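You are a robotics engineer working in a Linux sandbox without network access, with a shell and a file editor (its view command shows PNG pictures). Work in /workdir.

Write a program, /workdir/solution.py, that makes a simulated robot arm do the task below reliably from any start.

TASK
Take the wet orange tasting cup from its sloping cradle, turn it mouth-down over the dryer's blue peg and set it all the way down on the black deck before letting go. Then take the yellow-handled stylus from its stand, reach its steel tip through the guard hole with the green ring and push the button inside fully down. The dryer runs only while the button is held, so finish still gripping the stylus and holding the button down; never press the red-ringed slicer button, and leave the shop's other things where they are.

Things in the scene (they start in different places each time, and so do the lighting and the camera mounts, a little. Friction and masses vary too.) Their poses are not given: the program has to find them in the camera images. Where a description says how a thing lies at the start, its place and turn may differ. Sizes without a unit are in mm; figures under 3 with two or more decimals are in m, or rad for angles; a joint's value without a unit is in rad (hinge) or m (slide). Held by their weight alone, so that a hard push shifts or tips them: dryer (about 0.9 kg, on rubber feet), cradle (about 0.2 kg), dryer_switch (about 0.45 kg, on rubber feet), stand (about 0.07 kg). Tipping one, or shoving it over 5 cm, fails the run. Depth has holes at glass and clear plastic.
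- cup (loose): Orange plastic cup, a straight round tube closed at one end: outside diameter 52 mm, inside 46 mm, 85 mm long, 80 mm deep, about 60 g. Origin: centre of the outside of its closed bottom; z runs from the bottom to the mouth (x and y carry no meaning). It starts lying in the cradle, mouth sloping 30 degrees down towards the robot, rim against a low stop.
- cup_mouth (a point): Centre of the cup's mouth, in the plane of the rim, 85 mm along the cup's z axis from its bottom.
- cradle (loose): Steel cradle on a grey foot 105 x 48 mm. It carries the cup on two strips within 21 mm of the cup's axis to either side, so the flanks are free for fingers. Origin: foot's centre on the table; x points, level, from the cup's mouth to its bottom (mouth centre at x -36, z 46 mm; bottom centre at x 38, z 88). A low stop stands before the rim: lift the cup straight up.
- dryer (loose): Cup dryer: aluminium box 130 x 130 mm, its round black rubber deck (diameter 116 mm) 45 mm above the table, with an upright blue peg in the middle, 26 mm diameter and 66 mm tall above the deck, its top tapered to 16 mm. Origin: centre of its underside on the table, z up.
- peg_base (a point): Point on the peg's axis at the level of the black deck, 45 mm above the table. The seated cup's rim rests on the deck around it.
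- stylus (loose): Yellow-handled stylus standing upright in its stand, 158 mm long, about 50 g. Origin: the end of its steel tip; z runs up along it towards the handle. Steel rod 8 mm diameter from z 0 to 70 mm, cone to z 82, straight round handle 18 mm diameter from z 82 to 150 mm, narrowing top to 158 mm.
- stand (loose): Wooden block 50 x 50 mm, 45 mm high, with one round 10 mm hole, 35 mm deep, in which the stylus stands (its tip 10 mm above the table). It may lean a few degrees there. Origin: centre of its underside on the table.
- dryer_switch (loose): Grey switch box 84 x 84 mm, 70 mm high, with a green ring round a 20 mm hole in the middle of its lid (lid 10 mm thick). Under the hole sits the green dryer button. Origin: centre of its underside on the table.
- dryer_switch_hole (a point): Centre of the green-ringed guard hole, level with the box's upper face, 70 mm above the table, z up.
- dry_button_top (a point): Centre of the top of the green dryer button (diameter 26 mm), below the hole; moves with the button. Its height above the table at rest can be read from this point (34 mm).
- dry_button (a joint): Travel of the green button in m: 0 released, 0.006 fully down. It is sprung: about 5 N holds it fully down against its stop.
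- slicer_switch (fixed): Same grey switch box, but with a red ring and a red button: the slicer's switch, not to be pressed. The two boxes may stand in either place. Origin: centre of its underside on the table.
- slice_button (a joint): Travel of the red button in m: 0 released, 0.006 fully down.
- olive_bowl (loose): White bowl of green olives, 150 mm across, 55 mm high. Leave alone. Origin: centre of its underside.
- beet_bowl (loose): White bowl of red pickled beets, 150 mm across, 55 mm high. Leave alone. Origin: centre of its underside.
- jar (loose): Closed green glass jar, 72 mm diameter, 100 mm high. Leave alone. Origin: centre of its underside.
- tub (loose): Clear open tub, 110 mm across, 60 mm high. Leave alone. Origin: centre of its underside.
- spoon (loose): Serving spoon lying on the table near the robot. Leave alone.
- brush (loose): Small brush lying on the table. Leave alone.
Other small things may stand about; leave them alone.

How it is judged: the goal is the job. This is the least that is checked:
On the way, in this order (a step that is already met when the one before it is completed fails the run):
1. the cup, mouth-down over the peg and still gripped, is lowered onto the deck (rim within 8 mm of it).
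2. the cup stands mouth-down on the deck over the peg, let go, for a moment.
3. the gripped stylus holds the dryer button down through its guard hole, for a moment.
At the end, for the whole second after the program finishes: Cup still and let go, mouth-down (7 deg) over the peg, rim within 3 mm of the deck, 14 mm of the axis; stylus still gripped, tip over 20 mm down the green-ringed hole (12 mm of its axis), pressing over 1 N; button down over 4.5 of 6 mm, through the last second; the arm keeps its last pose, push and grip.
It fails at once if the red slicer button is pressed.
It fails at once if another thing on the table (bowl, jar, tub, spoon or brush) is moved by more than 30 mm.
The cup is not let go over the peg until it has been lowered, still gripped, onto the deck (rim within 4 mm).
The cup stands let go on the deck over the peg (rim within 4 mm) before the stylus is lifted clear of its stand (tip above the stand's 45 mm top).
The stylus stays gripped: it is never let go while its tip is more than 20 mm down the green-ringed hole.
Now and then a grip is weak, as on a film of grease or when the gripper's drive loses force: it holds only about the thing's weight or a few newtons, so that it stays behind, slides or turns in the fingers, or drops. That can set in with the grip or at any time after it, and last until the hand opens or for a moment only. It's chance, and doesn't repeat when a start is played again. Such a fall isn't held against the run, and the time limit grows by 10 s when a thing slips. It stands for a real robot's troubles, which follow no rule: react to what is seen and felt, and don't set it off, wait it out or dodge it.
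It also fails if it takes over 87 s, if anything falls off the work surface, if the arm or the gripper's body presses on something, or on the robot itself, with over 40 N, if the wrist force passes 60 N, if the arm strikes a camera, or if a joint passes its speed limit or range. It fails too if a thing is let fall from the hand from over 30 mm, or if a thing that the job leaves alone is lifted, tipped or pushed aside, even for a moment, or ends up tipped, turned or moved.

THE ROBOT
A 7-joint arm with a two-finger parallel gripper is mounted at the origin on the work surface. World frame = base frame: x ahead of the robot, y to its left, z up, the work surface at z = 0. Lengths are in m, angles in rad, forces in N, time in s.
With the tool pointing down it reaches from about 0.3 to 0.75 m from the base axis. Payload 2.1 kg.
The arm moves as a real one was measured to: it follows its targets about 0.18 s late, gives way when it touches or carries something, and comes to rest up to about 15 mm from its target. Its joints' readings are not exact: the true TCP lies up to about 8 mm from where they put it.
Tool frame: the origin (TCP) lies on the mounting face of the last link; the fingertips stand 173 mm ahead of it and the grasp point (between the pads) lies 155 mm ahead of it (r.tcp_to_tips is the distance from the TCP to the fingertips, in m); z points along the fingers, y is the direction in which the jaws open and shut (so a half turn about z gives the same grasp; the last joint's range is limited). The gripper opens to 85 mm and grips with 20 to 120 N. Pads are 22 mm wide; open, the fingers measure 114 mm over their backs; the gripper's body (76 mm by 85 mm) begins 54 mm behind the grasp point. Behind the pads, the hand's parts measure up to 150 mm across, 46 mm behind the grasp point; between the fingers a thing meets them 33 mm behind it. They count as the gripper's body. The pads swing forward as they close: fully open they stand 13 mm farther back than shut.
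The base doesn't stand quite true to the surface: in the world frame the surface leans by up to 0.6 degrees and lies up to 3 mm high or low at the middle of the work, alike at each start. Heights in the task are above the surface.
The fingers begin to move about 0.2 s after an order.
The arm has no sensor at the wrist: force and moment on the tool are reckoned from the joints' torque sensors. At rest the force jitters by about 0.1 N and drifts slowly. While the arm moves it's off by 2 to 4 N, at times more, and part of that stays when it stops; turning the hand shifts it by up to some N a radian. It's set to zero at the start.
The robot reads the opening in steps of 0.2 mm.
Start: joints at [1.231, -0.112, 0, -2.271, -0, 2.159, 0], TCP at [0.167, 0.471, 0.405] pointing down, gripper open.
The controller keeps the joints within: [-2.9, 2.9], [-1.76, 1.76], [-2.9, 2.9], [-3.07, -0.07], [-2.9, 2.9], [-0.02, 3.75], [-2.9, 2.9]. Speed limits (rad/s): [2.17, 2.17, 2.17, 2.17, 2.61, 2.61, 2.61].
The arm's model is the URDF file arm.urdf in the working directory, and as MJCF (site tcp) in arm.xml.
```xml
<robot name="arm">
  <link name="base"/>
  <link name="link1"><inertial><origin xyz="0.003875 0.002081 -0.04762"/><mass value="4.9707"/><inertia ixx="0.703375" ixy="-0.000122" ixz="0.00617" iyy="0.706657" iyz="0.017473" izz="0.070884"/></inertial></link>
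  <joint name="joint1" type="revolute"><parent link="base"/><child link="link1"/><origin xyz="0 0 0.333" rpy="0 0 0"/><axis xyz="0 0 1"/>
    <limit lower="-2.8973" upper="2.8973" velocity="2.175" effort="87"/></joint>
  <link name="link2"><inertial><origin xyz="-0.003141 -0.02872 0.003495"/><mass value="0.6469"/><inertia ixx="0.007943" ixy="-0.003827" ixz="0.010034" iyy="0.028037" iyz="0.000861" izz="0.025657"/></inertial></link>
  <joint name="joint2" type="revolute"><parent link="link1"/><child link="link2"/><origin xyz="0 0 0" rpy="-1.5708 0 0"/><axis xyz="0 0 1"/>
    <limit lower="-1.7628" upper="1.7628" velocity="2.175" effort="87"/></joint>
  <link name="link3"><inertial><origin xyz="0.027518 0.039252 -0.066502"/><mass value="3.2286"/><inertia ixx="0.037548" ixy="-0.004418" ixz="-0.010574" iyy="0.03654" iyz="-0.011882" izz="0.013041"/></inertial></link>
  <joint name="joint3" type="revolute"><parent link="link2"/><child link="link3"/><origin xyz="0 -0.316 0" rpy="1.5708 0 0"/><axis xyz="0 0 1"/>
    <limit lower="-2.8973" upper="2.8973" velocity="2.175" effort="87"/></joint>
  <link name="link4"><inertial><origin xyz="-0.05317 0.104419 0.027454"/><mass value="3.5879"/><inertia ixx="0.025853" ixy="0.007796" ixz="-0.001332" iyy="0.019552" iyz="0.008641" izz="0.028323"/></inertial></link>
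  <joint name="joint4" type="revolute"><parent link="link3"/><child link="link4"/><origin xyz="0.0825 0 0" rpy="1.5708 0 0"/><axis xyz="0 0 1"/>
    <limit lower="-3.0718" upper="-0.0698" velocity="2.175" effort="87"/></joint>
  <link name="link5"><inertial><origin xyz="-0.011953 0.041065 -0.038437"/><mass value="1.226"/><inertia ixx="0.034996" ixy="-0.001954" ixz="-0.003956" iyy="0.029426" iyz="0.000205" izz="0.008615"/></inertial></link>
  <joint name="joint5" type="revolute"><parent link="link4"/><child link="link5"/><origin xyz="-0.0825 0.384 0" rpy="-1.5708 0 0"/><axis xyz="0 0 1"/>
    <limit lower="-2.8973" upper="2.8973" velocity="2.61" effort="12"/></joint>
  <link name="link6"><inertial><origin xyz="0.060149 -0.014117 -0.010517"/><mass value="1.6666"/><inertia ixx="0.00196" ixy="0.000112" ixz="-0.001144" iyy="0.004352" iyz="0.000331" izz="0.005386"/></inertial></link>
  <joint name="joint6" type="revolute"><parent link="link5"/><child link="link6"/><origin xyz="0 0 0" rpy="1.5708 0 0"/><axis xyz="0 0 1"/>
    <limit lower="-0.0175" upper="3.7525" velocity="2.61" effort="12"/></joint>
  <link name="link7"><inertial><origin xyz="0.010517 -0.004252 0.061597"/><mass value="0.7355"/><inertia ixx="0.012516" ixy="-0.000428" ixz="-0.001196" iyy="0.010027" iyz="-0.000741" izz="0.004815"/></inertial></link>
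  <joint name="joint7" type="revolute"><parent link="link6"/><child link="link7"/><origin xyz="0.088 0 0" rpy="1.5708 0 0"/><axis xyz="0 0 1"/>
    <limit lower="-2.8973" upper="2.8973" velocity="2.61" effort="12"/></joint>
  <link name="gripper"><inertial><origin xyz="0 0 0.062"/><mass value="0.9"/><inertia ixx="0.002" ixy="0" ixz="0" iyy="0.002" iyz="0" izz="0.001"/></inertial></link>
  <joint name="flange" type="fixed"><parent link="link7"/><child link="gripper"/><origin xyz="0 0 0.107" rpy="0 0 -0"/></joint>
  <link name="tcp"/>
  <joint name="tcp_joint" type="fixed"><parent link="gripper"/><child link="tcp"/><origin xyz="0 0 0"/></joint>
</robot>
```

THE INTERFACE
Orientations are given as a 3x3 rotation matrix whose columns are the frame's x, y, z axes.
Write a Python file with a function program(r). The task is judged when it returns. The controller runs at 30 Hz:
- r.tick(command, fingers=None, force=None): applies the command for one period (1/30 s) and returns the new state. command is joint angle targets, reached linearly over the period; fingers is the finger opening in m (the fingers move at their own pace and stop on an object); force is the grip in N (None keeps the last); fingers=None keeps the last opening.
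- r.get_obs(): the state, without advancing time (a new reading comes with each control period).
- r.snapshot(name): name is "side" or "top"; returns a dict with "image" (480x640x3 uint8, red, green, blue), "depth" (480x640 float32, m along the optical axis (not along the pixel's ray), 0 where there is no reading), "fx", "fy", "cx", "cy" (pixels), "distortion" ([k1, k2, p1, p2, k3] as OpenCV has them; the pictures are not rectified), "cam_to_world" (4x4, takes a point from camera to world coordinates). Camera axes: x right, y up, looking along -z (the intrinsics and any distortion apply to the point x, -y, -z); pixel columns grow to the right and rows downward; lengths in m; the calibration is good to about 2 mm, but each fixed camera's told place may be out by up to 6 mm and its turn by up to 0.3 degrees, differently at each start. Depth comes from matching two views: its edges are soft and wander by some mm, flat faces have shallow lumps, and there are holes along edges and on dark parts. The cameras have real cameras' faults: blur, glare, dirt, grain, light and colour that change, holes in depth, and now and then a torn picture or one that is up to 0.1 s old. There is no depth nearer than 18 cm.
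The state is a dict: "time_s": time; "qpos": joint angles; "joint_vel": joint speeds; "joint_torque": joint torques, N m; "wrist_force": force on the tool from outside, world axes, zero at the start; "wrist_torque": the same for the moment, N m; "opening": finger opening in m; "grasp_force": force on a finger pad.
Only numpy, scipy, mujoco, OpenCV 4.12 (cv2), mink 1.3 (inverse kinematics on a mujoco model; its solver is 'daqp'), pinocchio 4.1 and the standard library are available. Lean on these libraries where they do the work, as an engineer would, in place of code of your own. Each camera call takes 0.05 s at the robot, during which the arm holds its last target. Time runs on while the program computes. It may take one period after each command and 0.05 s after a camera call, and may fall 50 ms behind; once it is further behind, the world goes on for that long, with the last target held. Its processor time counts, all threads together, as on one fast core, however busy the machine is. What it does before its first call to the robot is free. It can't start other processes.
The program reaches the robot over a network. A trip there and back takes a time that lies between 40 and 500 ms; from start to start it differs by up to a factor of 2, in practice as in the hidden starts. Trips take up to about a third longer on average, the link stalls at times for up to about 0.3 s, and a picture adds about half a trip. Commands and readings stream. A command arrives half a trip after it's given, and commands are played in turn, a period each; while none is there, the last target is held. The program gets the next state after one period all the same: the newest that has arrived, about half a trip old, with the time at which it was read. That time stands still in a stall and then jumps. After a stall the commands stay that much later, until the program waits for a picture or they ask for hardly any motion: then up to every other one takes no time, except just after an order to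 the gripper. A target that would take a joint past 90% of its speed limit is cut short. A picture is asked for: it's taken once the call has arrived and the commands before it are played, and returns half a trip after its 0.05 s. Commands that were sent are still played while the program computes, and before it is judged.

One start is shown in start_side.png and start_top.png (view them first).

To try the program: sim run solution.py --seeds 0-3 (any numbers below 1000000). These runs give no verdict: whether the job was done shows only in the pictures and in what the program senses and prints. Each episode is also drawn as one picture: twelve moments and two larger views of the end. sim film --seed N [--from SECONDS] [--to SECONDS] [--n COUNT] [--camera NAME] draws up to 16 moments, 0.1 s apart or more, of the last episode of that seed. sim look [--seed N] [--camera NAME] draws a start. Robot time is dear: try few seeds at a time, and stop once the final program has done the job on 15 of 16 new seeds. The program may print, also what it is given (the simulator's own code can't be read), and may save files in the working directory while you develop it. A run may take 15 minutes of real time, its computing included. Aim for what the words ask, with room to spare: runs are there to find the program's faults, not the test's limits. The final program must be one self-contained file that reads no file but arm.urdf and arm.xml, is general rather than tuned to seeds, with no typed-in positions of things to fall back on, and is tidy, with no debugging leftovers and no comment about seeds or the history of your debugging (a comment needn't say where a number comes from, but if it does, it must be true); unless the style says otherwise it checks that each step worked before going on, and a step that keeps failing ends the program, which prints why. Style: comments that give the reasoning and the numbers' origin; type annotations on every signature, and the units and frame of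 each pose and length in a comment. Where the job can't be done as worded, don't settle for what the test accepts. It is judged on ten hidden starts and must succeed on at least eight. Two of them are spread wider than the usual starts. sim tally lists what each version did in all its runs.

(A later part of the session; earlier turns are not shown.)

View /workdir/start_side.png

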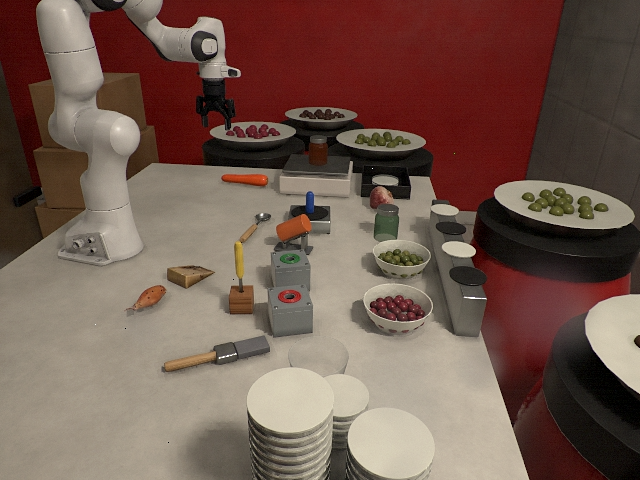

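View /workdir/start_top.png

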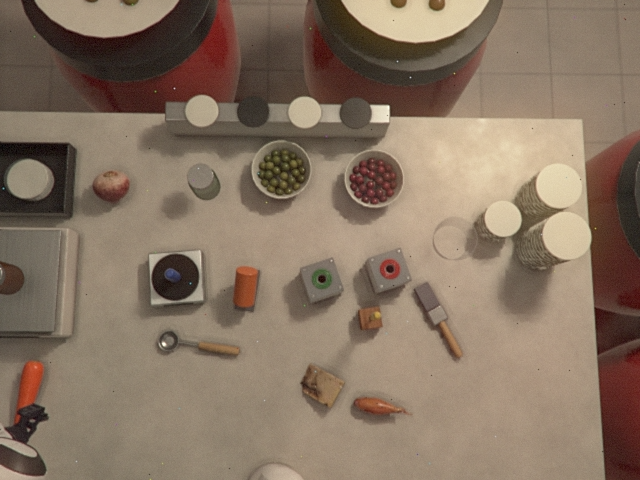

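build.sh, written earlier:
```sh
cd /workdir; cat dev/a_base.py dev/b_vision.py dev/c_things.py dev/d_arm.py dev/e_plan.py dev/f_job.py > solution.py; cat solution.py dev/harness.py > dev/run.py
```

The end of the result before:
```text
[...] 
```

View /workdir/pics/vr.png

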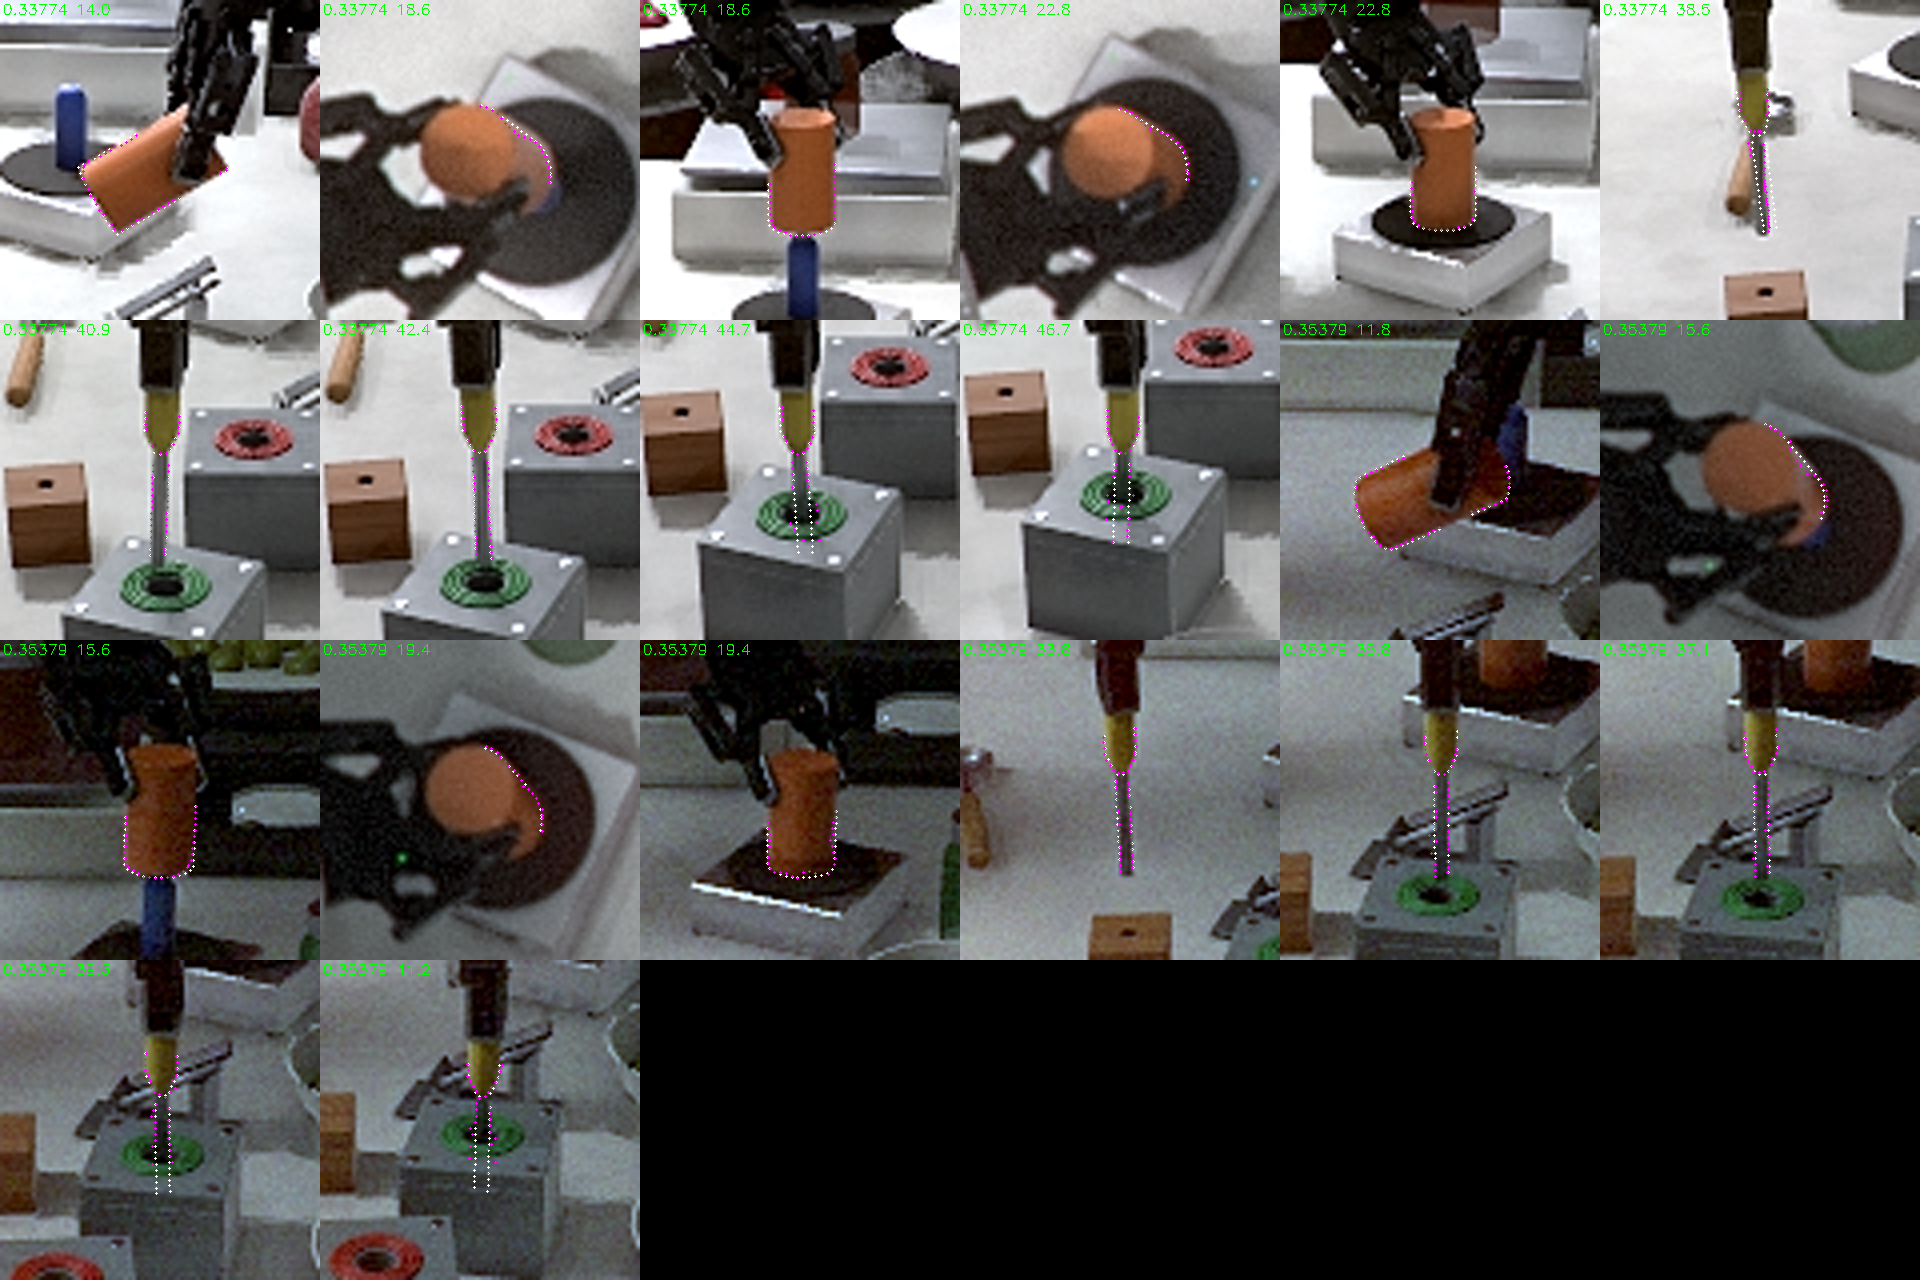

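```bash
cd /workdir; cat > dev/torn.py <<'E'
import pickle,glob,numpy as np,cv2,sys
sys.path.insert(0,'dev'); from salv import salvage
sets=[]
for i in range(8):
    d=pickle.load(open(f'data/s{i}.pkl','rb')); sets+=[(f's{i}{n}',[x['image'] for x in d[n]]) for n in d]
for f in glob.glob('data/run_*'):
    sh=pickle.load(open(f,'rb'))[0]; sets+=[(f+n,[x['image'] for m,o,x in sh if m==n]) for n in('top','side')]
for f in glob.glob('data/ex3*'):
    a,_,sn=salvage(f); sets+=[(f+n,[x['image'] for x in a[n]]+[s[2+k]['image'] for s in sn]) for k,n in enumerate(('top','side'))]
N=0;out=[]
for name,ims in sets:
    G=[cv2.Sobel(cv2.GaussianBlur(im.mean(2).astype(np.float32),(0,0),1),-1,1,0) for im in ims]; ref=np.median(G,0)
    for k,g in enumerate(G):
        N+=1; c=np.array([(np.roll(g,s,1)*ref)[:,400:].sum(1).reshape(-1,8).sum(1) for s in range(-30,31)]); s=c.argmax(0)-30
        if (s!=0).sum()>2: print(name,k,s); out.append(ims[k][...,::-1])
print(N)
if out: cv2.imwrite('pics/torn.png',np.hstack(out[:3]))
E
python dev/torn.py
```

```text
152
```

```bash
cd /workdir; python - <<'E'
def sub(f,*pairs):
    s=open(f).read()
    for a,b in pairs:
        if isinstance(a,tuple):
            i=s.index(a[0]); j=s.index(a[1],i); s=s[:i]+b+s[j:]
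        else:
            assert a in s,(f,a); s=s.replace(a,b)
    open(f,'w').write(s)
open('dev/edit.py','w').write('''def sub(f,*pairs):
    s=open(f).read()
    for a,b in pairs:
        if isinstance(a,tuple):
            i=s.index(a[0]); j=s.index(a[1],i); s=s[:i]+b+s[j:]
        else:
            assert a in s,(f,a); s=s.replace(a,b)
    open(f,'w').write(s)
''')
sub('dev/b_vision.py',
("""    def __init__(self, camera: Camera, shots: Sequence[dict[str, Any]]) -> None:
        self.camera = camera
""","""    def __init__(self, camera: Camera, shots: Sequence[dict[str, Any]],
                 hand: Array | None = None, boxes: Sequence[Array] = ()) -> None:
        \"\"\"`boxes` ([low, high]; m), given in the frame of the pose `hand`, may block the sight.\"\"\"
        self.camera = camera
        self.hand, self.boxes = hand, boxes
"""),
("        self.covered = np.zeros(self.depth.shape, np.uint8)  # pixels where the hand is\n",""),
(("    def cover(","\n\ndef merged_depth"),'''    def behind_hand(self, points: Array) -> Array:
        """Which points (n, 3; m, table frame) the hand hides, or misses by less than the blur's 4 mm."""
        hidden = np.zeros(len(points), bool)
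        if self.hand is not None:
            to_hand = np.linalg.inv(self.hand)
            eye = apply(to_hand, self.camera.pose[:3, 3])
            sights = apply(to_hand, points) - eye
            for low, high in self.boxes:
                ends = np.array([low - 0.004 - eye, high + 0.004 - eye])[:, None] / sights
                hidden |= ends.min(axis=0).max(axis=1) < np.minimum(ends.max(axis=0).min(axis=1), 1)
        return hidden
'''),
('''    colour: str  # a key of COLOURS, or "steel", which may be lighter or darker than its ground
    span: tuple[float, float] = (-1.0, 1.0)  # m along the thing's z: the stretch whose outline is free
''','''    colour: str  # a key of COLOURS
    span: tuple[float, float] = (-1.0, 1.0)  # m along the thing's z: the stretch whose outline is free
    bulk: float = 0.06  # m by which its own face, with depth's errors, may seem nearer than its outline
    bar: float = 0.0  # m: the width of a thin grey part, which may be lighter or darker than its ground
'''),
("""    free &= sample(view.covered, pixels) == 0
    free &= sample(view.nearest, pixels) > camera.local(placed)[:, 2] - 0.06
""","""    distance = camera.local(placed)[:, 2]
    free &= ~view.behind_hand(placed) & (sample(view.nearest, pixels) > distance - part.bulk)
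"""),
(("    profile = sample(view.signal(\"dark\" if","    offsets = offsets[3:-3]"),'''
    def drops(back: float) -> Array:
        across = pixels[:, None] + (offsets[:, None] - back) * normals[:, None]
        profile = sample(view.signal(part.colour), across)
        return profile[:, :-6] - profile[:, 6:]  # over 1.5 pixels, about the width of the lens's blur

    drop = drops(0.0)
    if part.bar:  # a step either way counts, if the opposite one lies a bar's width further in
        drop = np.sqrt(np.maximum(-drop * drops(part.bar * camera.matrix[0, 0] / distance.mean()), 0))
'''))
sub('dev/c_things.py',
('Part(lathe((0, 0.004), (0.070, 0.004)), "steel", (0.002, 0.064))','Part(lathe((0, 0.004), (0.070, 0.004)), "dark", (0.002, 0.064), bulk=0.022, bar=0.008)'),
("(view.covered[rows, columns] == 0)","~view.behind_hand(spots)"),
(("    doubt = [0.01, 0.001, 0.01, 0.004, 0.15","    points = np.vstack"),'''    fit = fit_outline(views, thing.parts, expected, hand, [0.003, 0.001, 0.005, 0.004, 0.02, 0.004], NARROW)
'''),
("rough, hand, doubt, WIDE)","rough, hand, [0.01, 0.001, 0.01, 0.004, 0.15, 0.004], WIDE)"))
sub('dev/d_arm.py',
('''    @property
    def lift_force''','''    @property
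    def weak(self) -> bool:
        """Whether the pads feel less than half the grip that was ordered."""
        return self.state["grasp_force"] < self.grip_force / 2

    @property
    def lift_force'''))
sub('dev/f_job.py',
(('        """Fresh views, with the gripper',"    @staticmethod"),'''        """Fresh views from the named cameras, with the arm at rest."""
        shots = [self.robot.snapshot(name) for name in names]
        self.arm.state = self.robot.get_obs()
        boxes = hand_boxes(self.arm.state["opening"])
        return [View(self.scene.cameras[name], [shot], self.arm.hand, boxes) for name, shot in zip(names, shots)]

'''),
("        self.in_hand = np.eye(4)","""        # The cup hides its cradle, which reaches no higher than the cup's lower half does now.
        self.cradle = between(hull_points(CUP, self.poses[CUP.name]), 0.0, 0.08)
        self.in_hand = np.eye(4)"""),
("""        return points[np.linalg.norm(points[:, :2] - near""","""        if but is not CUP:
            points = np.vstack([points, self.cradle])
        return points[np.linalg.norm(points[:, :2] - near"""),
(("    def find_again(","    def measure_held("),'''    def spot(self, thing: Thing) -> bool:
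        """Find a resting thing in the latest views and note its pose. True if it has not moved."""
        points = self.coloured(thing, self.views)
        points = points[self.lookalikes[thing.name].query(points)[0] > 0.008]
        if thing is STYLUS:
            points = points[surface_gap(CUP, self.poses[CUP.name], points) > 0.01]
        last = self.poses[thing.name]
        pose = locate(thing, self.views, between(points, -0.01, 0.21), [last])
        # Within 2.5 mm and 4 degrees it is the pictures' noise, and the pose known so far stands.
        if (np.linalg.norm(apply(pose, thing.middle) - apply(last, thing.middle)) < 0.0025
                and angle_between(pose[:3, 2], last[:3, 2]) < np.radians(4)):
            return True
        self.poses[thing.name] = pose
        return False

    def find_again(self, thing: Thing) -> None:
        """Park the empty hand and find where a thing has got to, once it has stopped rolling."""
        self.travel(self.park, None)
        self.arm.settle()
        for _ in range(6):
            self.views = self.look()
            if self.spot(thing):
                self.clutter = self.find_clutter()
                return
        raise StepFailed(f"the {thing.name} does not come to rest")

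'''),
(("            views = [View(camera, [self.robot","        raise StepFailed(\"the fingertips"),'''            for _ in range(3):
                views = [View(camera, [self.robot.snapshot(name)]) for name, camera in self.scene.cameras.items()]
                hand = arm.hand
                fit = fit_outline(views, [TIPS], hand, pose_of(hand[:3, 3]), [0.01] * 3 + [0] * 3, WIDE)
                each = [fit_outline([v], [TIPS], fit.pose, fit.pose, [1e-4] * 3 + [0] * 3, (2,)) for v in views]
                if any(f.share < 0.7 or f.hits < 10 for f in each):
                    break
                shift = (fit.pose - hand)[:3, 3]
                arm.base = shifted(arm.base, shift)
                if np.linalg.norm(shift) < 0.002:  # anything larger has to be borne out by another look
                    return
'''),
(("        arm.q = arm.state[\"qpos\"].copy()\n        arm.move(shifted(arm.hand, 0.075","        expected = arm.hand @ self.in_hand\n        seen"),'''        arm.q = arm.state["qpos"].copy()
        start = arm.hand
        lifted = shifted(start, 0.075 * (rest[:3, 2] if rest[2, 2] > 0.9 else UP))
        if not arm.move(lifted, 0.08, lambda: arm.weak and arm.hand[2, 3] < start[2, 3] + 0.005):
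            # The grip has failed with the thing hardly off its seat: set it down again.
            arm.move(start, 0.05)
            arm.settle()
            self.let_go(thing)
            raise StepFailed(f"the grip on the {thing.name} lost its force")
        arm.settle()
        self.require_grip(thing)
'''),
(("        free = arm.lift_force\n","    def back_off"),'''        free = arm.lift_force
        for attempt in range(TRIES):
            # Send the tip to the button's stop. If the stylus has slid in the fingers, this follows it up.
            tip = (arm.hand @ self.in_hand)[:3, 3]
            arm.q = arm.state["qpos"].copy()
            arm.move(shifted(arm.hand, (BUTTON_HEIGHT - BUTTON_TRAVEL - tip[2]) * UP), 0.03)
            if attempt == 0:
                for force in np.linspace(0, PRESS, 12)[1:]:
                    arm.push(tip, force)
                    arm.tick()
            arm.wait(arm.delay)
            arm.wait_until_steady("qpos", 4e-4, 1.5)
            # Down means seen nearer to the stop than to the button's rest, and felt well over its 5 N.
            seen = self.measure_held(STYLUS)
            if seen[2, 3] < BUTTON_HEIGHT - BUTTON_TRAVEL / 2 and arm.lift_force - free > 8:
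                return
        raise StepFailed("the button does not stay down")

'''),
('''        self.calibrate(self.poses[thing.name][:3, 3])
''','''        self.calibrate(self.poses[thing.name][:3, 3])
'''),
('''                if attempt:
                    self.back_off(thing)
''','''                if attempt:
                    self.back_off(thing)
                elif thing is STYLUS:
                    self.spot(thing)  # a falling cup might have knocked it since the survey
'''))
sub('dev/vr.py',(("    V=[View(S.cameras[m],[x])","    return V"),"    V=[View(S.cameras[m],[x],hand,hand_boxes(o['opening'])) for m,_,x in sh[k-n:k]]\n"),
("        for v in views_of(sh,S,k,n,hand,o):\n","""        V=views_of(sh,S,k,n,hand,o)
        if hand is not None and REFIT:
            f=locate_held(th,V,hand,exp); print(key,round(o['time_s'],1),name,pose[:3,3]*1e3,'->',f.pose[:3,3]*1e3,np.degrees(f.pose[:2,2]),f.hits,round(f.share,2),round(end_is_open(V,f.pose),2) if th is CUP else ''); pose=f.pose
        for v in V:
"""),("if __name__=='__main__':","import os; REFIT=os.environ.get('REFIT')\nif __name__=='__main__':"))
E
sh dev/build.sh; REFIT=1 python dev/vr.py 0.33774 0.35379
```

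View /workdir/pics/vr.png

```text
0.33774 14.0 cup [564.9  34.3 120.7] -> [564.9  34.3 120.4] [48.5 11.1] 48 1.0 0.0
0.33774 18.6 cup [519.  277.8 120.3] -> [519.4 277.5 120.5] [ 0.6 -0.5] 70 0.96 -1.25
0.33774 22.8 cup [519.6 277.1  43.4] -> [519.6 277.2  43.4] [ 0.2 -0.3] 72 1.0 -1.29
0.33774 38.5 stylus [ 445.4 -114.2   82.7] -> [ 440.8 -115.4   85.6] [-0.1 -0.1] 46 0.96 
0.33774 40.9 stylus [ 534.  -265.2   83.9] -> [ 535.1 -265.2   83.6] [ 2.2 -0. ] 50 1.0 
0.33774 42.4 stylus [ 537.2 -264.6   82.1] -> [ 537.3 -264.6   82.5] [ 0.1 -0. ] 51 1.0 
0.33774 44.7 stylus [ 539.3 -265.    39.9] -> [ 537.7 -265.    40. ] [-0.1 -0. ] 30 0.79 
0.33774 46.7 stylus [ 533.5 -264.2   27.3] -> [ 536.8 -264.2   27.2] [ 0.4 -0.2] 24 0.8 
0.35379 11.8 cup [564.    9.2 121.2] -> [563.9   9.2 121.4] [ 47.9 -12.3] 51 1.0 -0.27
0.35379 15.6 cup [644.8 231.2 119.6] -> [645.2 230.4 120.3] [ 0.5 -0.8] 66 0.9 -1.21
0.35379 19.4 cup [644.6 232.3  44.8] -> [644.8 232.4  44.8] [ 0.4 -0.8] 66 0.96 -1.06
0.35379 33.8 stylus [499.9 -86.5  85. ] -> [499.9 -86.5  85.4] [-0.2 -0. ] 48 1.0 
0.35379 35.8 stylus [ 611.6 -152.4   80.1] -> [ 611.6 -152.4   80.5] [0. 0.] 46 0.92 
0.35379 37.1 stylus [ 609.5 -151.8   82.5] -> [ 609.3 -151.8   82.7] [-0.1 -0. ] 45 0.92 
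0.35379 39.3 stylus [ 610.  -152.4   40.9] -> [ 609.4 -152.4   41. ] [-0.  -0.1] 31 0.84 
0.35379 41.2 stylus [ 608.6 -152.6   27.6] -> [ 610.1 -152.5   26.9] [ 0.1 -0. ] 28 0.97
```

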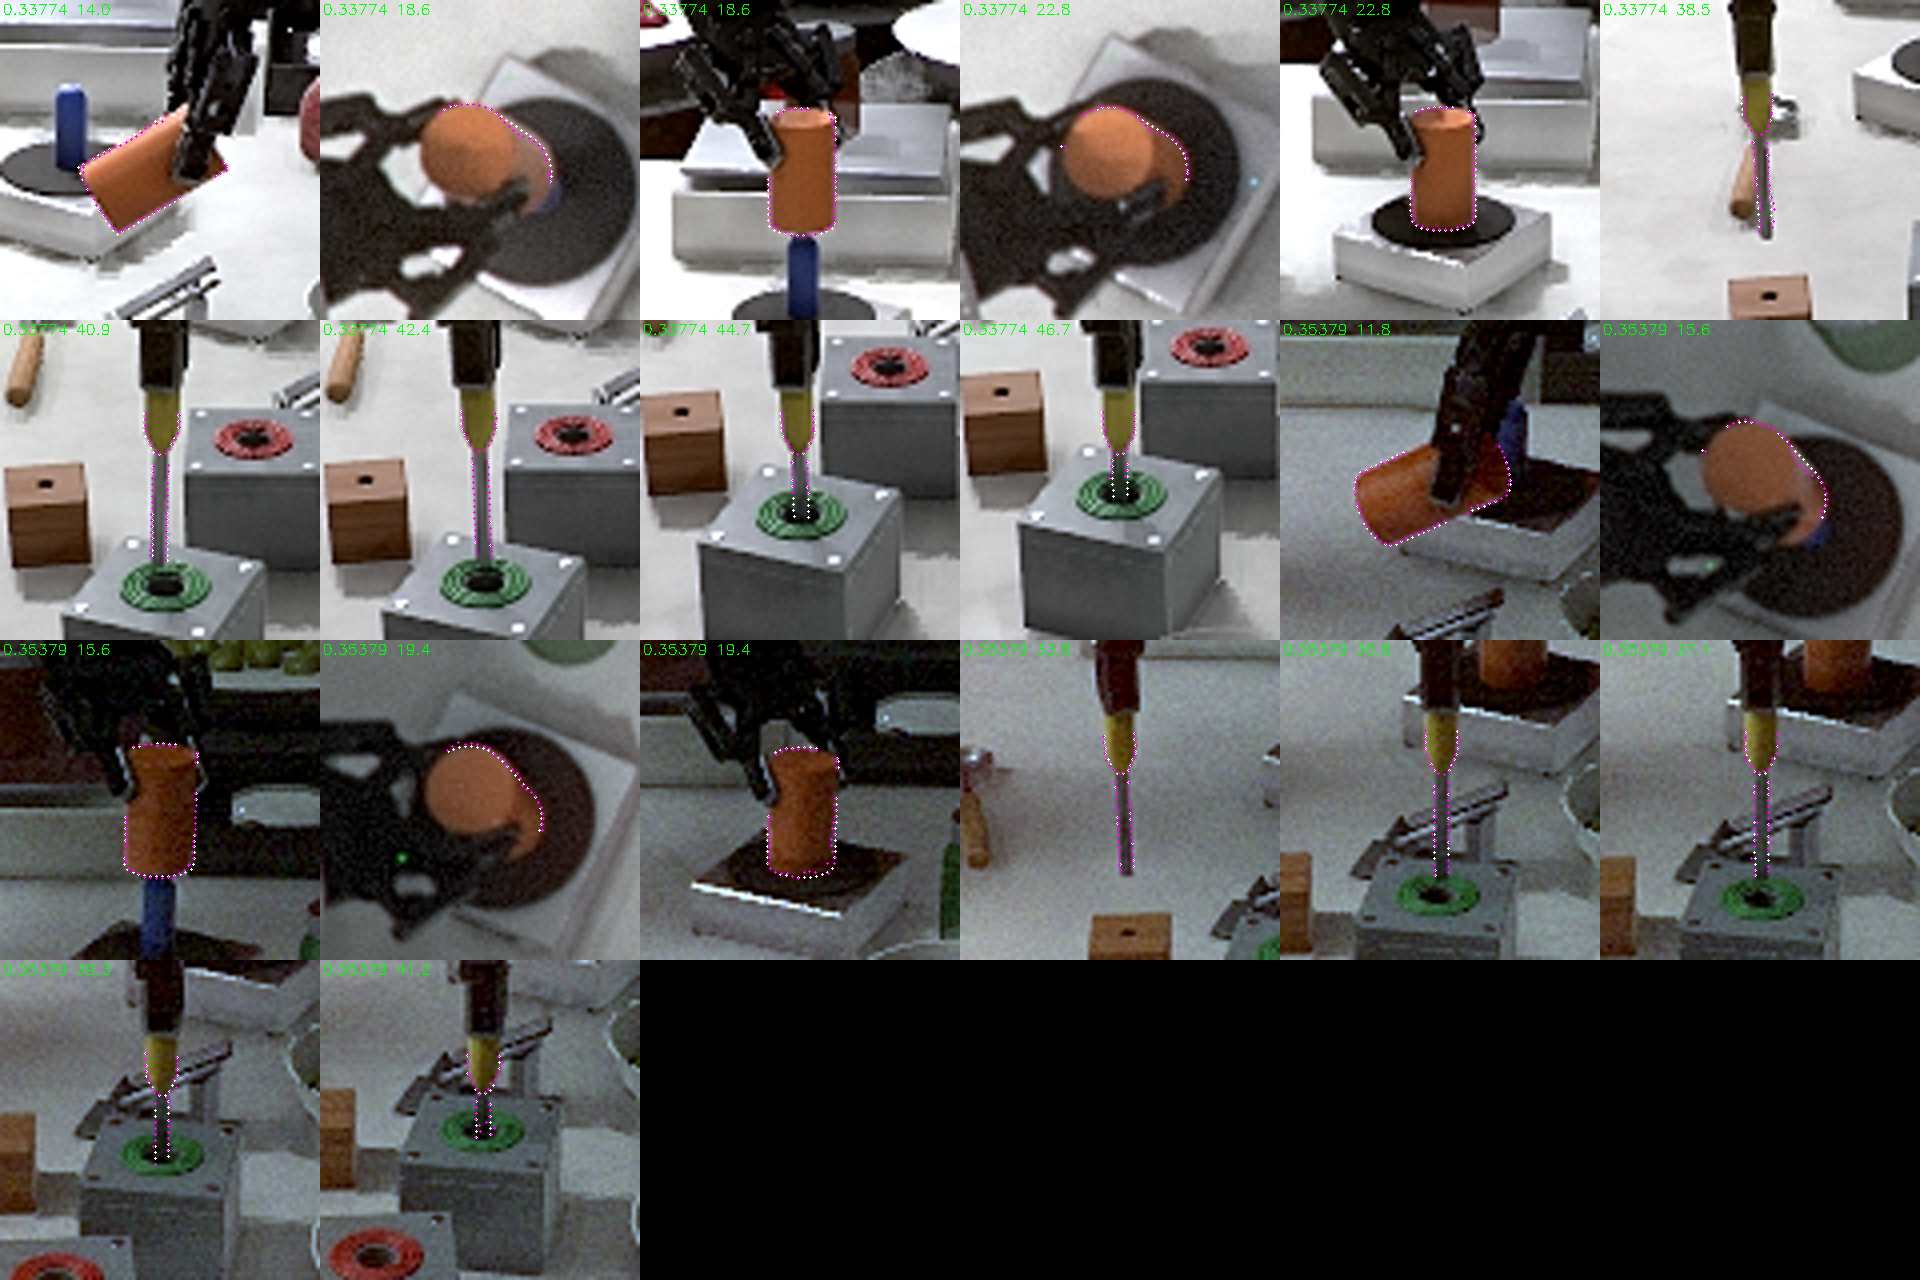

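```bash
cd /workdir; python - <<'E'
import sys; sys.path.insert(0,'dev'); from edit import sub
sub('dev/b_vision.py',
("    share: float  # these, as a share of the outline that is in sight","    share: float  # of the outline in sight, bars left out: grey on grey may well not show"),
("""    camera: Camera
    points: Array  # (n, 3) m, in the thing's frame""","""    camera: Camera
    part: Part
    points: Array  # (n, 3) m, in the thing's frame"""),
("return Edges(camera, points","return Edges(camera, part, points"),
("    return Fit(pose, int(hit.sum()), float(hit.mean()))","""    solid = np.concatenate([np.full(len(e.weight), not e.part.bar) for _, e in edges])
    return Fit(pose, int(hit.sum()), float(hit[solid].sum() / max(solid.sum(), 1)))"""))
sub('dev/f_job.py',("fit.hits >= 20","fit.hits >= 12"))
E
sh dev/build.sh; OMP_NUM_THREADS=1 python dev/t7.py; time sim run dev/run.py --seeds 10-13
```

```text
cup 811 [563.5  33.4  45. ] [57.7 11.2 29.8] 113 0.82 0.32 | -0.25 0.00 stylus 226 [ 440.  -116.3    8.9] [-0. -0. 90.] 79 1.0 0.43 | 
cup 964 [521.6  62.5  45.7] [59.7  0.3 30.3] 145 1.0 0.21 | -0.25 0.00 stylus 258 [ 402.1 -213.2    9.4] [-0.1  0.1 89.8] 84 1.0 0.3 | 
cup 1263 [545.7  35.7  45.9] [ 53.4 -19.8  29.4] 145 1.0 0.2 | -0.91 0.00 stylus 210 [ 402.1 -143.5   10.1] [ 0.1  0.8 89.2] 87 1.0 0.26 | 
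cup 1134 [425.4 -23.9  46.2] [ 57.  -13.4  29.5] 129 1.0 0.28 | -0.67 0.00 stylus 260 [ 503.6 -157.9    9.8] [-0.   0.1 89.9] 83 1.0 0.37 | 
cup 1163 [562.6   7.9  46.1] [ 57.  -12.5  30. ] 145 0.99 0.32 | -0.63 0.00 stylus 251 [500.1 -87.    9.8] [-0.3 -0.  89.7] 85 1.0 0.42 | 
cup 1045 [483.7  16.3  45. ] [ 53.6 -19.3  29.6] 143 1.0 0.24 | -0.98 0.00 stylus 209 [417.7 -81.    8.4] [ 0.   0.2 89.8] 81 1.0 0.32 | 
cup 1188 [493.7   1.7  45.9] [57.9 -9.4 30.4] 149 1.0 0.31 | -0.74 0.00 stylus 265 [ 443.4 -187.1    9.8] [-0.1  0.2 89.8] 89 1.0 0.45 | 
cup 1135 [519.6  14.9  44.9] [55.6 14.1 30.6] 145 1.0 0.33 | -0.22 0.00 stylus 222 [ 439.8 -134.9   10.3] [-0.   0.4 89.6] 86 1.0 0.47 | 
seed 10: ran (43.68 s, 2.23 s of it while the program computed)
  peaks (forces smoothed over 0.04 s; joint_speed as a share of its limit): {'wrist_N': 14.25, 'joint_speed': 0.66}
  printed:
    [  1.7]  locate cup [524.9  -6.2  45.9] ax[57.2 12.2 29.9]
    [  1.7]  locate stylus [ 415.2 -140.8   10.4] ax[-0.4  0.6 89.3]
    [  1.7] peg [565.4 229.3  45. ] hole [ 539.5 -126.2   70. ] delay 0.24
    [  5.0] calib [-5.4  3.9 -5.4] at [370.5 -61.6 163.6] ax[ -0.  -34.5 -55.5]
    [  9.8]  trim [1.2 0.3 0.2] [579.1   7.5  82.1] ax[-14.6  -3.6 -74.9] q [0.03, 0.52, -0.01, -1.8, -0.05, 2.07, -0.2]
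    [ 10.5]  fingers 51.0 gf 62 F [-0.6  0.5 -2.9]
    [ 12.5]  held cup [527.6  -5.7 121.6] ax[56.9 12.3 30.2] vs exp [ 1.7  0.4 -0.1] 0.0deg 48 0.98 open 51.0 gf 62 F [ 0.1  1.5 -0.5]
    [ 16.9]  held cup [565.2 231.  121.5] ax[ 0.5 -1.3 88.6] vs exp [-0.1  1.1 -0.8] 0.9deg 68 0.91 open 51.0 gf 62 F [ 3.5 -2.2 -0.9]
    [ 19.1]  lower True [-0.3  1.4 -0.2] F [ 2.8 -1.6 -0.4]
    [ 20.2]  lower False [0.3 1.3 5.1] F [ 0.8 -1.5  3. ]
    [ 20.7]  held cup [565.3 231.6  43.7] ax[-0.  -0.2 89.8] vs exp [-0.4  0.5 -0.4] 0.2deg 66 1.00 open 51.0 gf 63 F [ 0.6 -1.6  3. ]
    [ 21.5]  fingers 84.9 gf 0 F [ 2.4 -2.1 -0.6]
    The cup stands on the deck.
    [ 27.1] calib [-5.   2.7 -5.3] at [ 385.6 -230.3  130. ] ax[ 29.5  16.6 -55.3]
    [ 27.1]  locate stylus [ 415.1 -141.1   10.3] ax[-0.3  0.6 89.3]
    [ 32.4]  trim [ 0.  -0.7 -0. ] [ 414.3 -139.5  141.4] ax[  0.4  -0.6 -89.3] q [-0.33, -0.1, -0.0, -2.57, 0.0, 2.48, -0.6]
    [ 33.1]  fingers 16.3 gf 78 F [ 2.   1.8 -0.3]
    [ 35.1]  held stylus [ 415.1 -140.    86.6] ax[-0.3  0.6 89.3] vs exp [0.1 0.1 0.4] 0.2deg 43 1.00 open 16.3 gf 78 F [ 1.1 -0.7  0.5]
    [ 37.0]  held stylus [ 541.9 -126.1   80.5] ax[ 0. -0. 90.] vs exp [ 0.  -0.  -0.6] 0.0deg 45 1.00 open 16.3 gf 78 F [-0.7  0.3  2.1]
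    [ 38.0]  correct [0.6 0.5 0.3]
    [ 38.2]  held stylus [ 540.  -125.8   82.5] ax[ 0.  0. 90.] vs exp [-0.3 -0.1  0.2] 0.1deg 48 1.00 open 16.3 gf 78 F [-0.6  0.6  1.5]
    [ 40.1]  lower True [ 0.2 -0.1  0.3] F [-1.1  2.3  0.3]
    [ 40.4]  held stylus [ 539.8 -126.3   42.5] ax[-0.  0. 90.] vs exp [0.1 0.  0.2] 0.0deg 28 1.00 open 16.3 gf 78 F [-1.2  2.   0.2]
    [ 42.2]  held stylus [ 540.4 -126.7   28.1] ax[-0.3  0.  89.7] vs exp [ 0.3  0.1 -0.2] 0.2deg 25 1.00 open 16.3 gf 79 F [-1.7  1.5 14.2]
    The dryer's button is held down.
    [ 42.2] end F [-1.7  1.5 14.2]
    key 0.33345
seed 11: ran (45.38 s, 2.12 s of it while the program computed)
  peaks (forces smoothed over 0.04 s; joint_speed as a share of its limit): {'wrist_N': 14.23, 'joint_speed': 0.59}
  printed:
    [  1.6]  locate cup [441.1  11.4  45.9] ax[ 52.6 -21.   29.4]
    [  1.6]  locate stylus [ 374.7 -210.4    9.5] ax[-0.4  0.5 89.4]
    [  1.6] peg [488.5 238.5  45. ] hole [ 534.9 -165.4   70. ] delay 0.25
    [  4.3] calib [-9.   1.7 -3.6] at [374.1 104.2 126. ] ax[ -0.  -34.5 -55.5]
    [  9.0]  trim [1.1 0.2 0.2] [492.3 -11.8  81.7] ax[-14.2   6.3 -74.4] q [-0.1, 0.31, 0.03, -2.14, 0.11, 2.21, 0.27]
    [  9.8]  fingers 51.0 gf 62 F [-1.5  2.   0.1]
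    [ 11.8]  held cup [441.5  12.  120.8] ax[ 52.3 -20.9  29.7] vs exp [-0.5  0.2 -0.4] 0.1deg 44 1.00 open 51.0 gf 62 F [ 0.1 -0.2  0.1]
    [ 16.0]  held cup [488.2 242.  119.4] ax[ 0.3 -1.2 88.8] vs exp [-0.6  2.4 -2.3] 0.5deg 60 0.97 open 51.0 gf 62 F [-0.1  6.9 -0.7]
    [ 17.0]  correct [ 0.3 -0.1 -0.9]
    [ 17.5]  held cup [488.4 239.3 121.6] ax[ 0.2 -0.9 89.1] vs exp [-0.2  0.3 -0.4] 0.4deg 65 0.96 open 51.0 gf 62 F [-0.7  6.6 -2.1]
    [ 19.7]  lower True [ 0.6  1.2 -0.9] F [ 0.2  7.4 -2.8]
    [ 20.8]  lower False [0.8 1.5 3.5] F [-1.2  7.9  0.7]
    [ 21.3]  held cup [489.  240.6  43.4] ax[ 0.  -0.3 89.7] vs exp [-0.2  0.1  0.9] 0.1deg 64 1.00 open 51.0 gf 63 F [-1.4  7.7  0.7]
    [ 22.2]  fingers 84.9 gf 0 F [-0.   7.4 -2.8]
    The cup stands on the deck.
    [ 28.1] calib [-7.5 -0.3 -3. ] at [ 438.2 -273.5  130.7] ax[ -0.1  34.5 -55.5]
    [ 28.1]  locate stylus [ 375.1 -211.     9.5] ax[-0.5  0.4 89.4]
    [ 33.6]  trim [-0.3 -0.5  0.1] [ 373.8 -209.4  140.5] ax[  0.4  -0.5 -89.4] q [-0.51, -0.12, -0.0, -2.6, 0.0, 2.5, -0.78]
    [ 34.3]  fingers 16.3 gf 78 F [-2.4  1.6  1.4]
    [ 36.3]  held stylus [ 374.6 -209.2   86.2] ax[-0.5  0.5 89.3] vs exp [0.4 0.1 0.9] 0.0deg 52 1.00 open 16.3 gf 78 F [-1.8  2.5 -0.3]
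    [ 38.5]  held stylus [ 537.7 -164.9   81.3] ax[-0.8 -0.2 89.2] vs exp [0.8 0.2 0.1] 0.8deg 39 1.00 open 16.3 gf 78 F [-2.1  1.   0.8]
    [ 39.5]  correct [-0.   0.7  0.4]
    [ 39.8]  held stylus [ 535.2 -164.6   82.5] ax[-0.3 -0.1 89.6] vs exp [0.3 0.1 0.1] 0.3deg 46 1.00 open 16.3 gf 78 F [-2.1  1.2  1. ]
    [ 41.8]  lower True [-0.  -0.5  0.2] F [-0.7 -0.4  1.4]
    [ 42.0]  held stylus [ 535.1 -165.7   42.3] ax[-0.3 -0.1 89.7] vs exp [0.1 0.  0.1] 0.3deg 37 1.00 open 16.3 gf 78 F [-0.6 -0.4  1.5]
    [ 43.9]  held stylus [ 536.4 -165.7   28.6] ax[-0.8 -0.2 89.2] vs exp [0.9 0.3 0.2] 0.4deg 29 1.00 open 16.3 gf 79 F [-1.5 -0.9 15.8]
    The dryer's button is held down.
    [ 43.9] end F [-1.5 -0.9 15.8]
    key 0.34845
seed 12: ran (3.78 s, 0.81 s of it while the program computed)
  peaks (forces smoothed over 0.04 s; joint_speed as a share of its limit): {'wrist_N': 0.11, 'joint_speed': 0.0}
  printed:
    [  1.8]  locate cup [534.1  12.6  45.5] ax[ 55.5 -14.7  30.4]
    [  1.8]  locate stylus [ 413.9 -134.5   10.6] ax[-0.1  0.6 89.4]
    [  1.8] peg [492.1 298.3  45. ] hole [ 514.6 -297.8   70. ] delay 0.28
    Stopped: there is no clear way for the arm.
    [  1.8] end F [-0.1 -0.   0. ]
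    key 0.34541
seed 13: ran (45.23 s, 2.22 s of it while the program computed)
  peaks (forces smoothed over 0.04 s; joint_speed as a share of its limit): {'wrist_N': 14.19, 'joint_speed': 0.68}
  printed:
    [  1.9]  locate cup [435.   34.6  46.5] ax[ 51.3 -23.   29.3]
    [  1.9]  locate stylus [ 401.8 -143.4   10.5] ax[-0.1  0.9 89.1]
    [  1.9] peg [624.6 330.   45. ] hole [ 601.  -286.1   70. ] delay 0.29
    [  4.8] calib [ 4.5  5.8 -4. ] at [381.3  71.2 125.4] ax[ -0.  -34.5 -55.5]
    [  9.8]  trim [1.1 0.1 0.2] [485.3   9.4  82.2] ax[-14.    7.  -74.3] q [-0.08, 0.26, 0.04, -2.23, 0.13, 2.24, 0.32]
    [ 10.5]  fingers 51.0 gf 62 F [ 6.   2.7 -1.3]
    [ 12.7]  held cup [436.3  34.8 121.6] ax[ 50.9 -22.8  29.8] vs exp [ 0.3 -0.1 -0.3] 0.3deg 42 1.00 open 51.0 gf 62 F [ 6.7  1.7 -0.8]
    [ 16.2]  held cup [624.6 329.7 120.3] ax[ 0.4 -0.3 89.5] vs exp [ 0.7  0.1 -1. ] 0.0deg 69 0.96 open 51.0 gf 62 F [ 3.4  6.3 -1.9]
    [ 18.4]  lower True [-0.6 -0.6 -1. ] F [ 2.9  5.4 -0.7]
    [ 19.5]  lower False [-0.3 -0.6  5.8] F [0.9 4.6 3.3]
    [ 20.1]  held cup [624.  329.9  44.9] ax[ 0.5 -0.6 89.2] vs exp [-0.1  0.3  0.2] 0.5deg 62 0.93 open 51.0 gf 63 F [1.  4.4 3.5]
    [ 21.0]  fingers 84.9 gf 0 F [ 3.6  4.7 -0.3]
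    The cup stands on the deck.
    [ 27.0] calib [ 4.6  5.  -4.4] at [ 342.3 -204.1  129. ] ax[ 29.5  16.6 -55.3]
    [ 27.0]  locate stylus [ 402.1 -143.7   10.5] ax[-0.3  1.1 88.9]
    [ 32.4]  trim [ 0.4  0.3 -0. ] [ 401.5 -141.3  141.5] ax[  0.1  -0.9 -89.1] q [-0.35, -0.16, -0.0, -2.63, -0.01, 2.49, -0.61]
    [ 33.2]  fingers 16.3 gf 78 F [5.4 2.9 1.6]
    [ 35.3]  held stylus [ 400.8 -142.5   86.7] ax[-0.  1. 89.] vs exp [-0.1  0.   0.8] 0.1deg 50 1.00 open 16.3 gf 78 F [ 1.7  4.8 -0.3]
    [ 37.8]  held stylus [ 602.7 -284.9   80.5] ax[-0. -0. 90.] vs exp [ 0.1 -0.  -0.5] 0.0deg 52 1.00 open 16.3 gf 78 F [2.7 3.5 0.1]
    [ 39.0]  correct [ 0.8  1.4 -0.2]
    [ 39.3]  held stylus [ 602.2 -284.6   81.8] ax[-0.1 -0.  89.9] vs exp [ 0.3  0.  -0.1] 0.0deg 52 1.00 open 16.3 gf 78 F [3.1 3.3 0. ]
    [ 41.4]  lower True [ 0.3  1.2 -0.2] F [ 5.2  3.1 -0.1]
    [ 41.6]  held stylus [ 601.  -284.8   42. ] ax[-0.1 -0.  89.9] vs exp [-0.2  0.   0.2] 0.1deg 32 1.00 open 16.3 gf 78 F [ 5.2  3.1 -0.1]
    [ 43.6]  held stylus [ 600.9 -284.9   27.6] ax[-0.1 -0.  89.9] vs exp [ 0.2 -0.  -1.1] 0.0deg 25 1.00 open 16.3 gf 79 F [ 4.8  3.4 14.3]
    The dryer's button is held down.
    [ 43.6] end F [ 4.8  3.4 14.3]
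    key 0.36118
seed 10 drawn, picture: /workdir/pics/film_20_10.png
seed 11 drawn, picture: /workdir/pics/film_20_11.png
seed 13 drawn, picture: /workdir/pics/film_20_13.png
4 run

real	1m25.229s
user	0m0.029s
sys	0m0.004s
```

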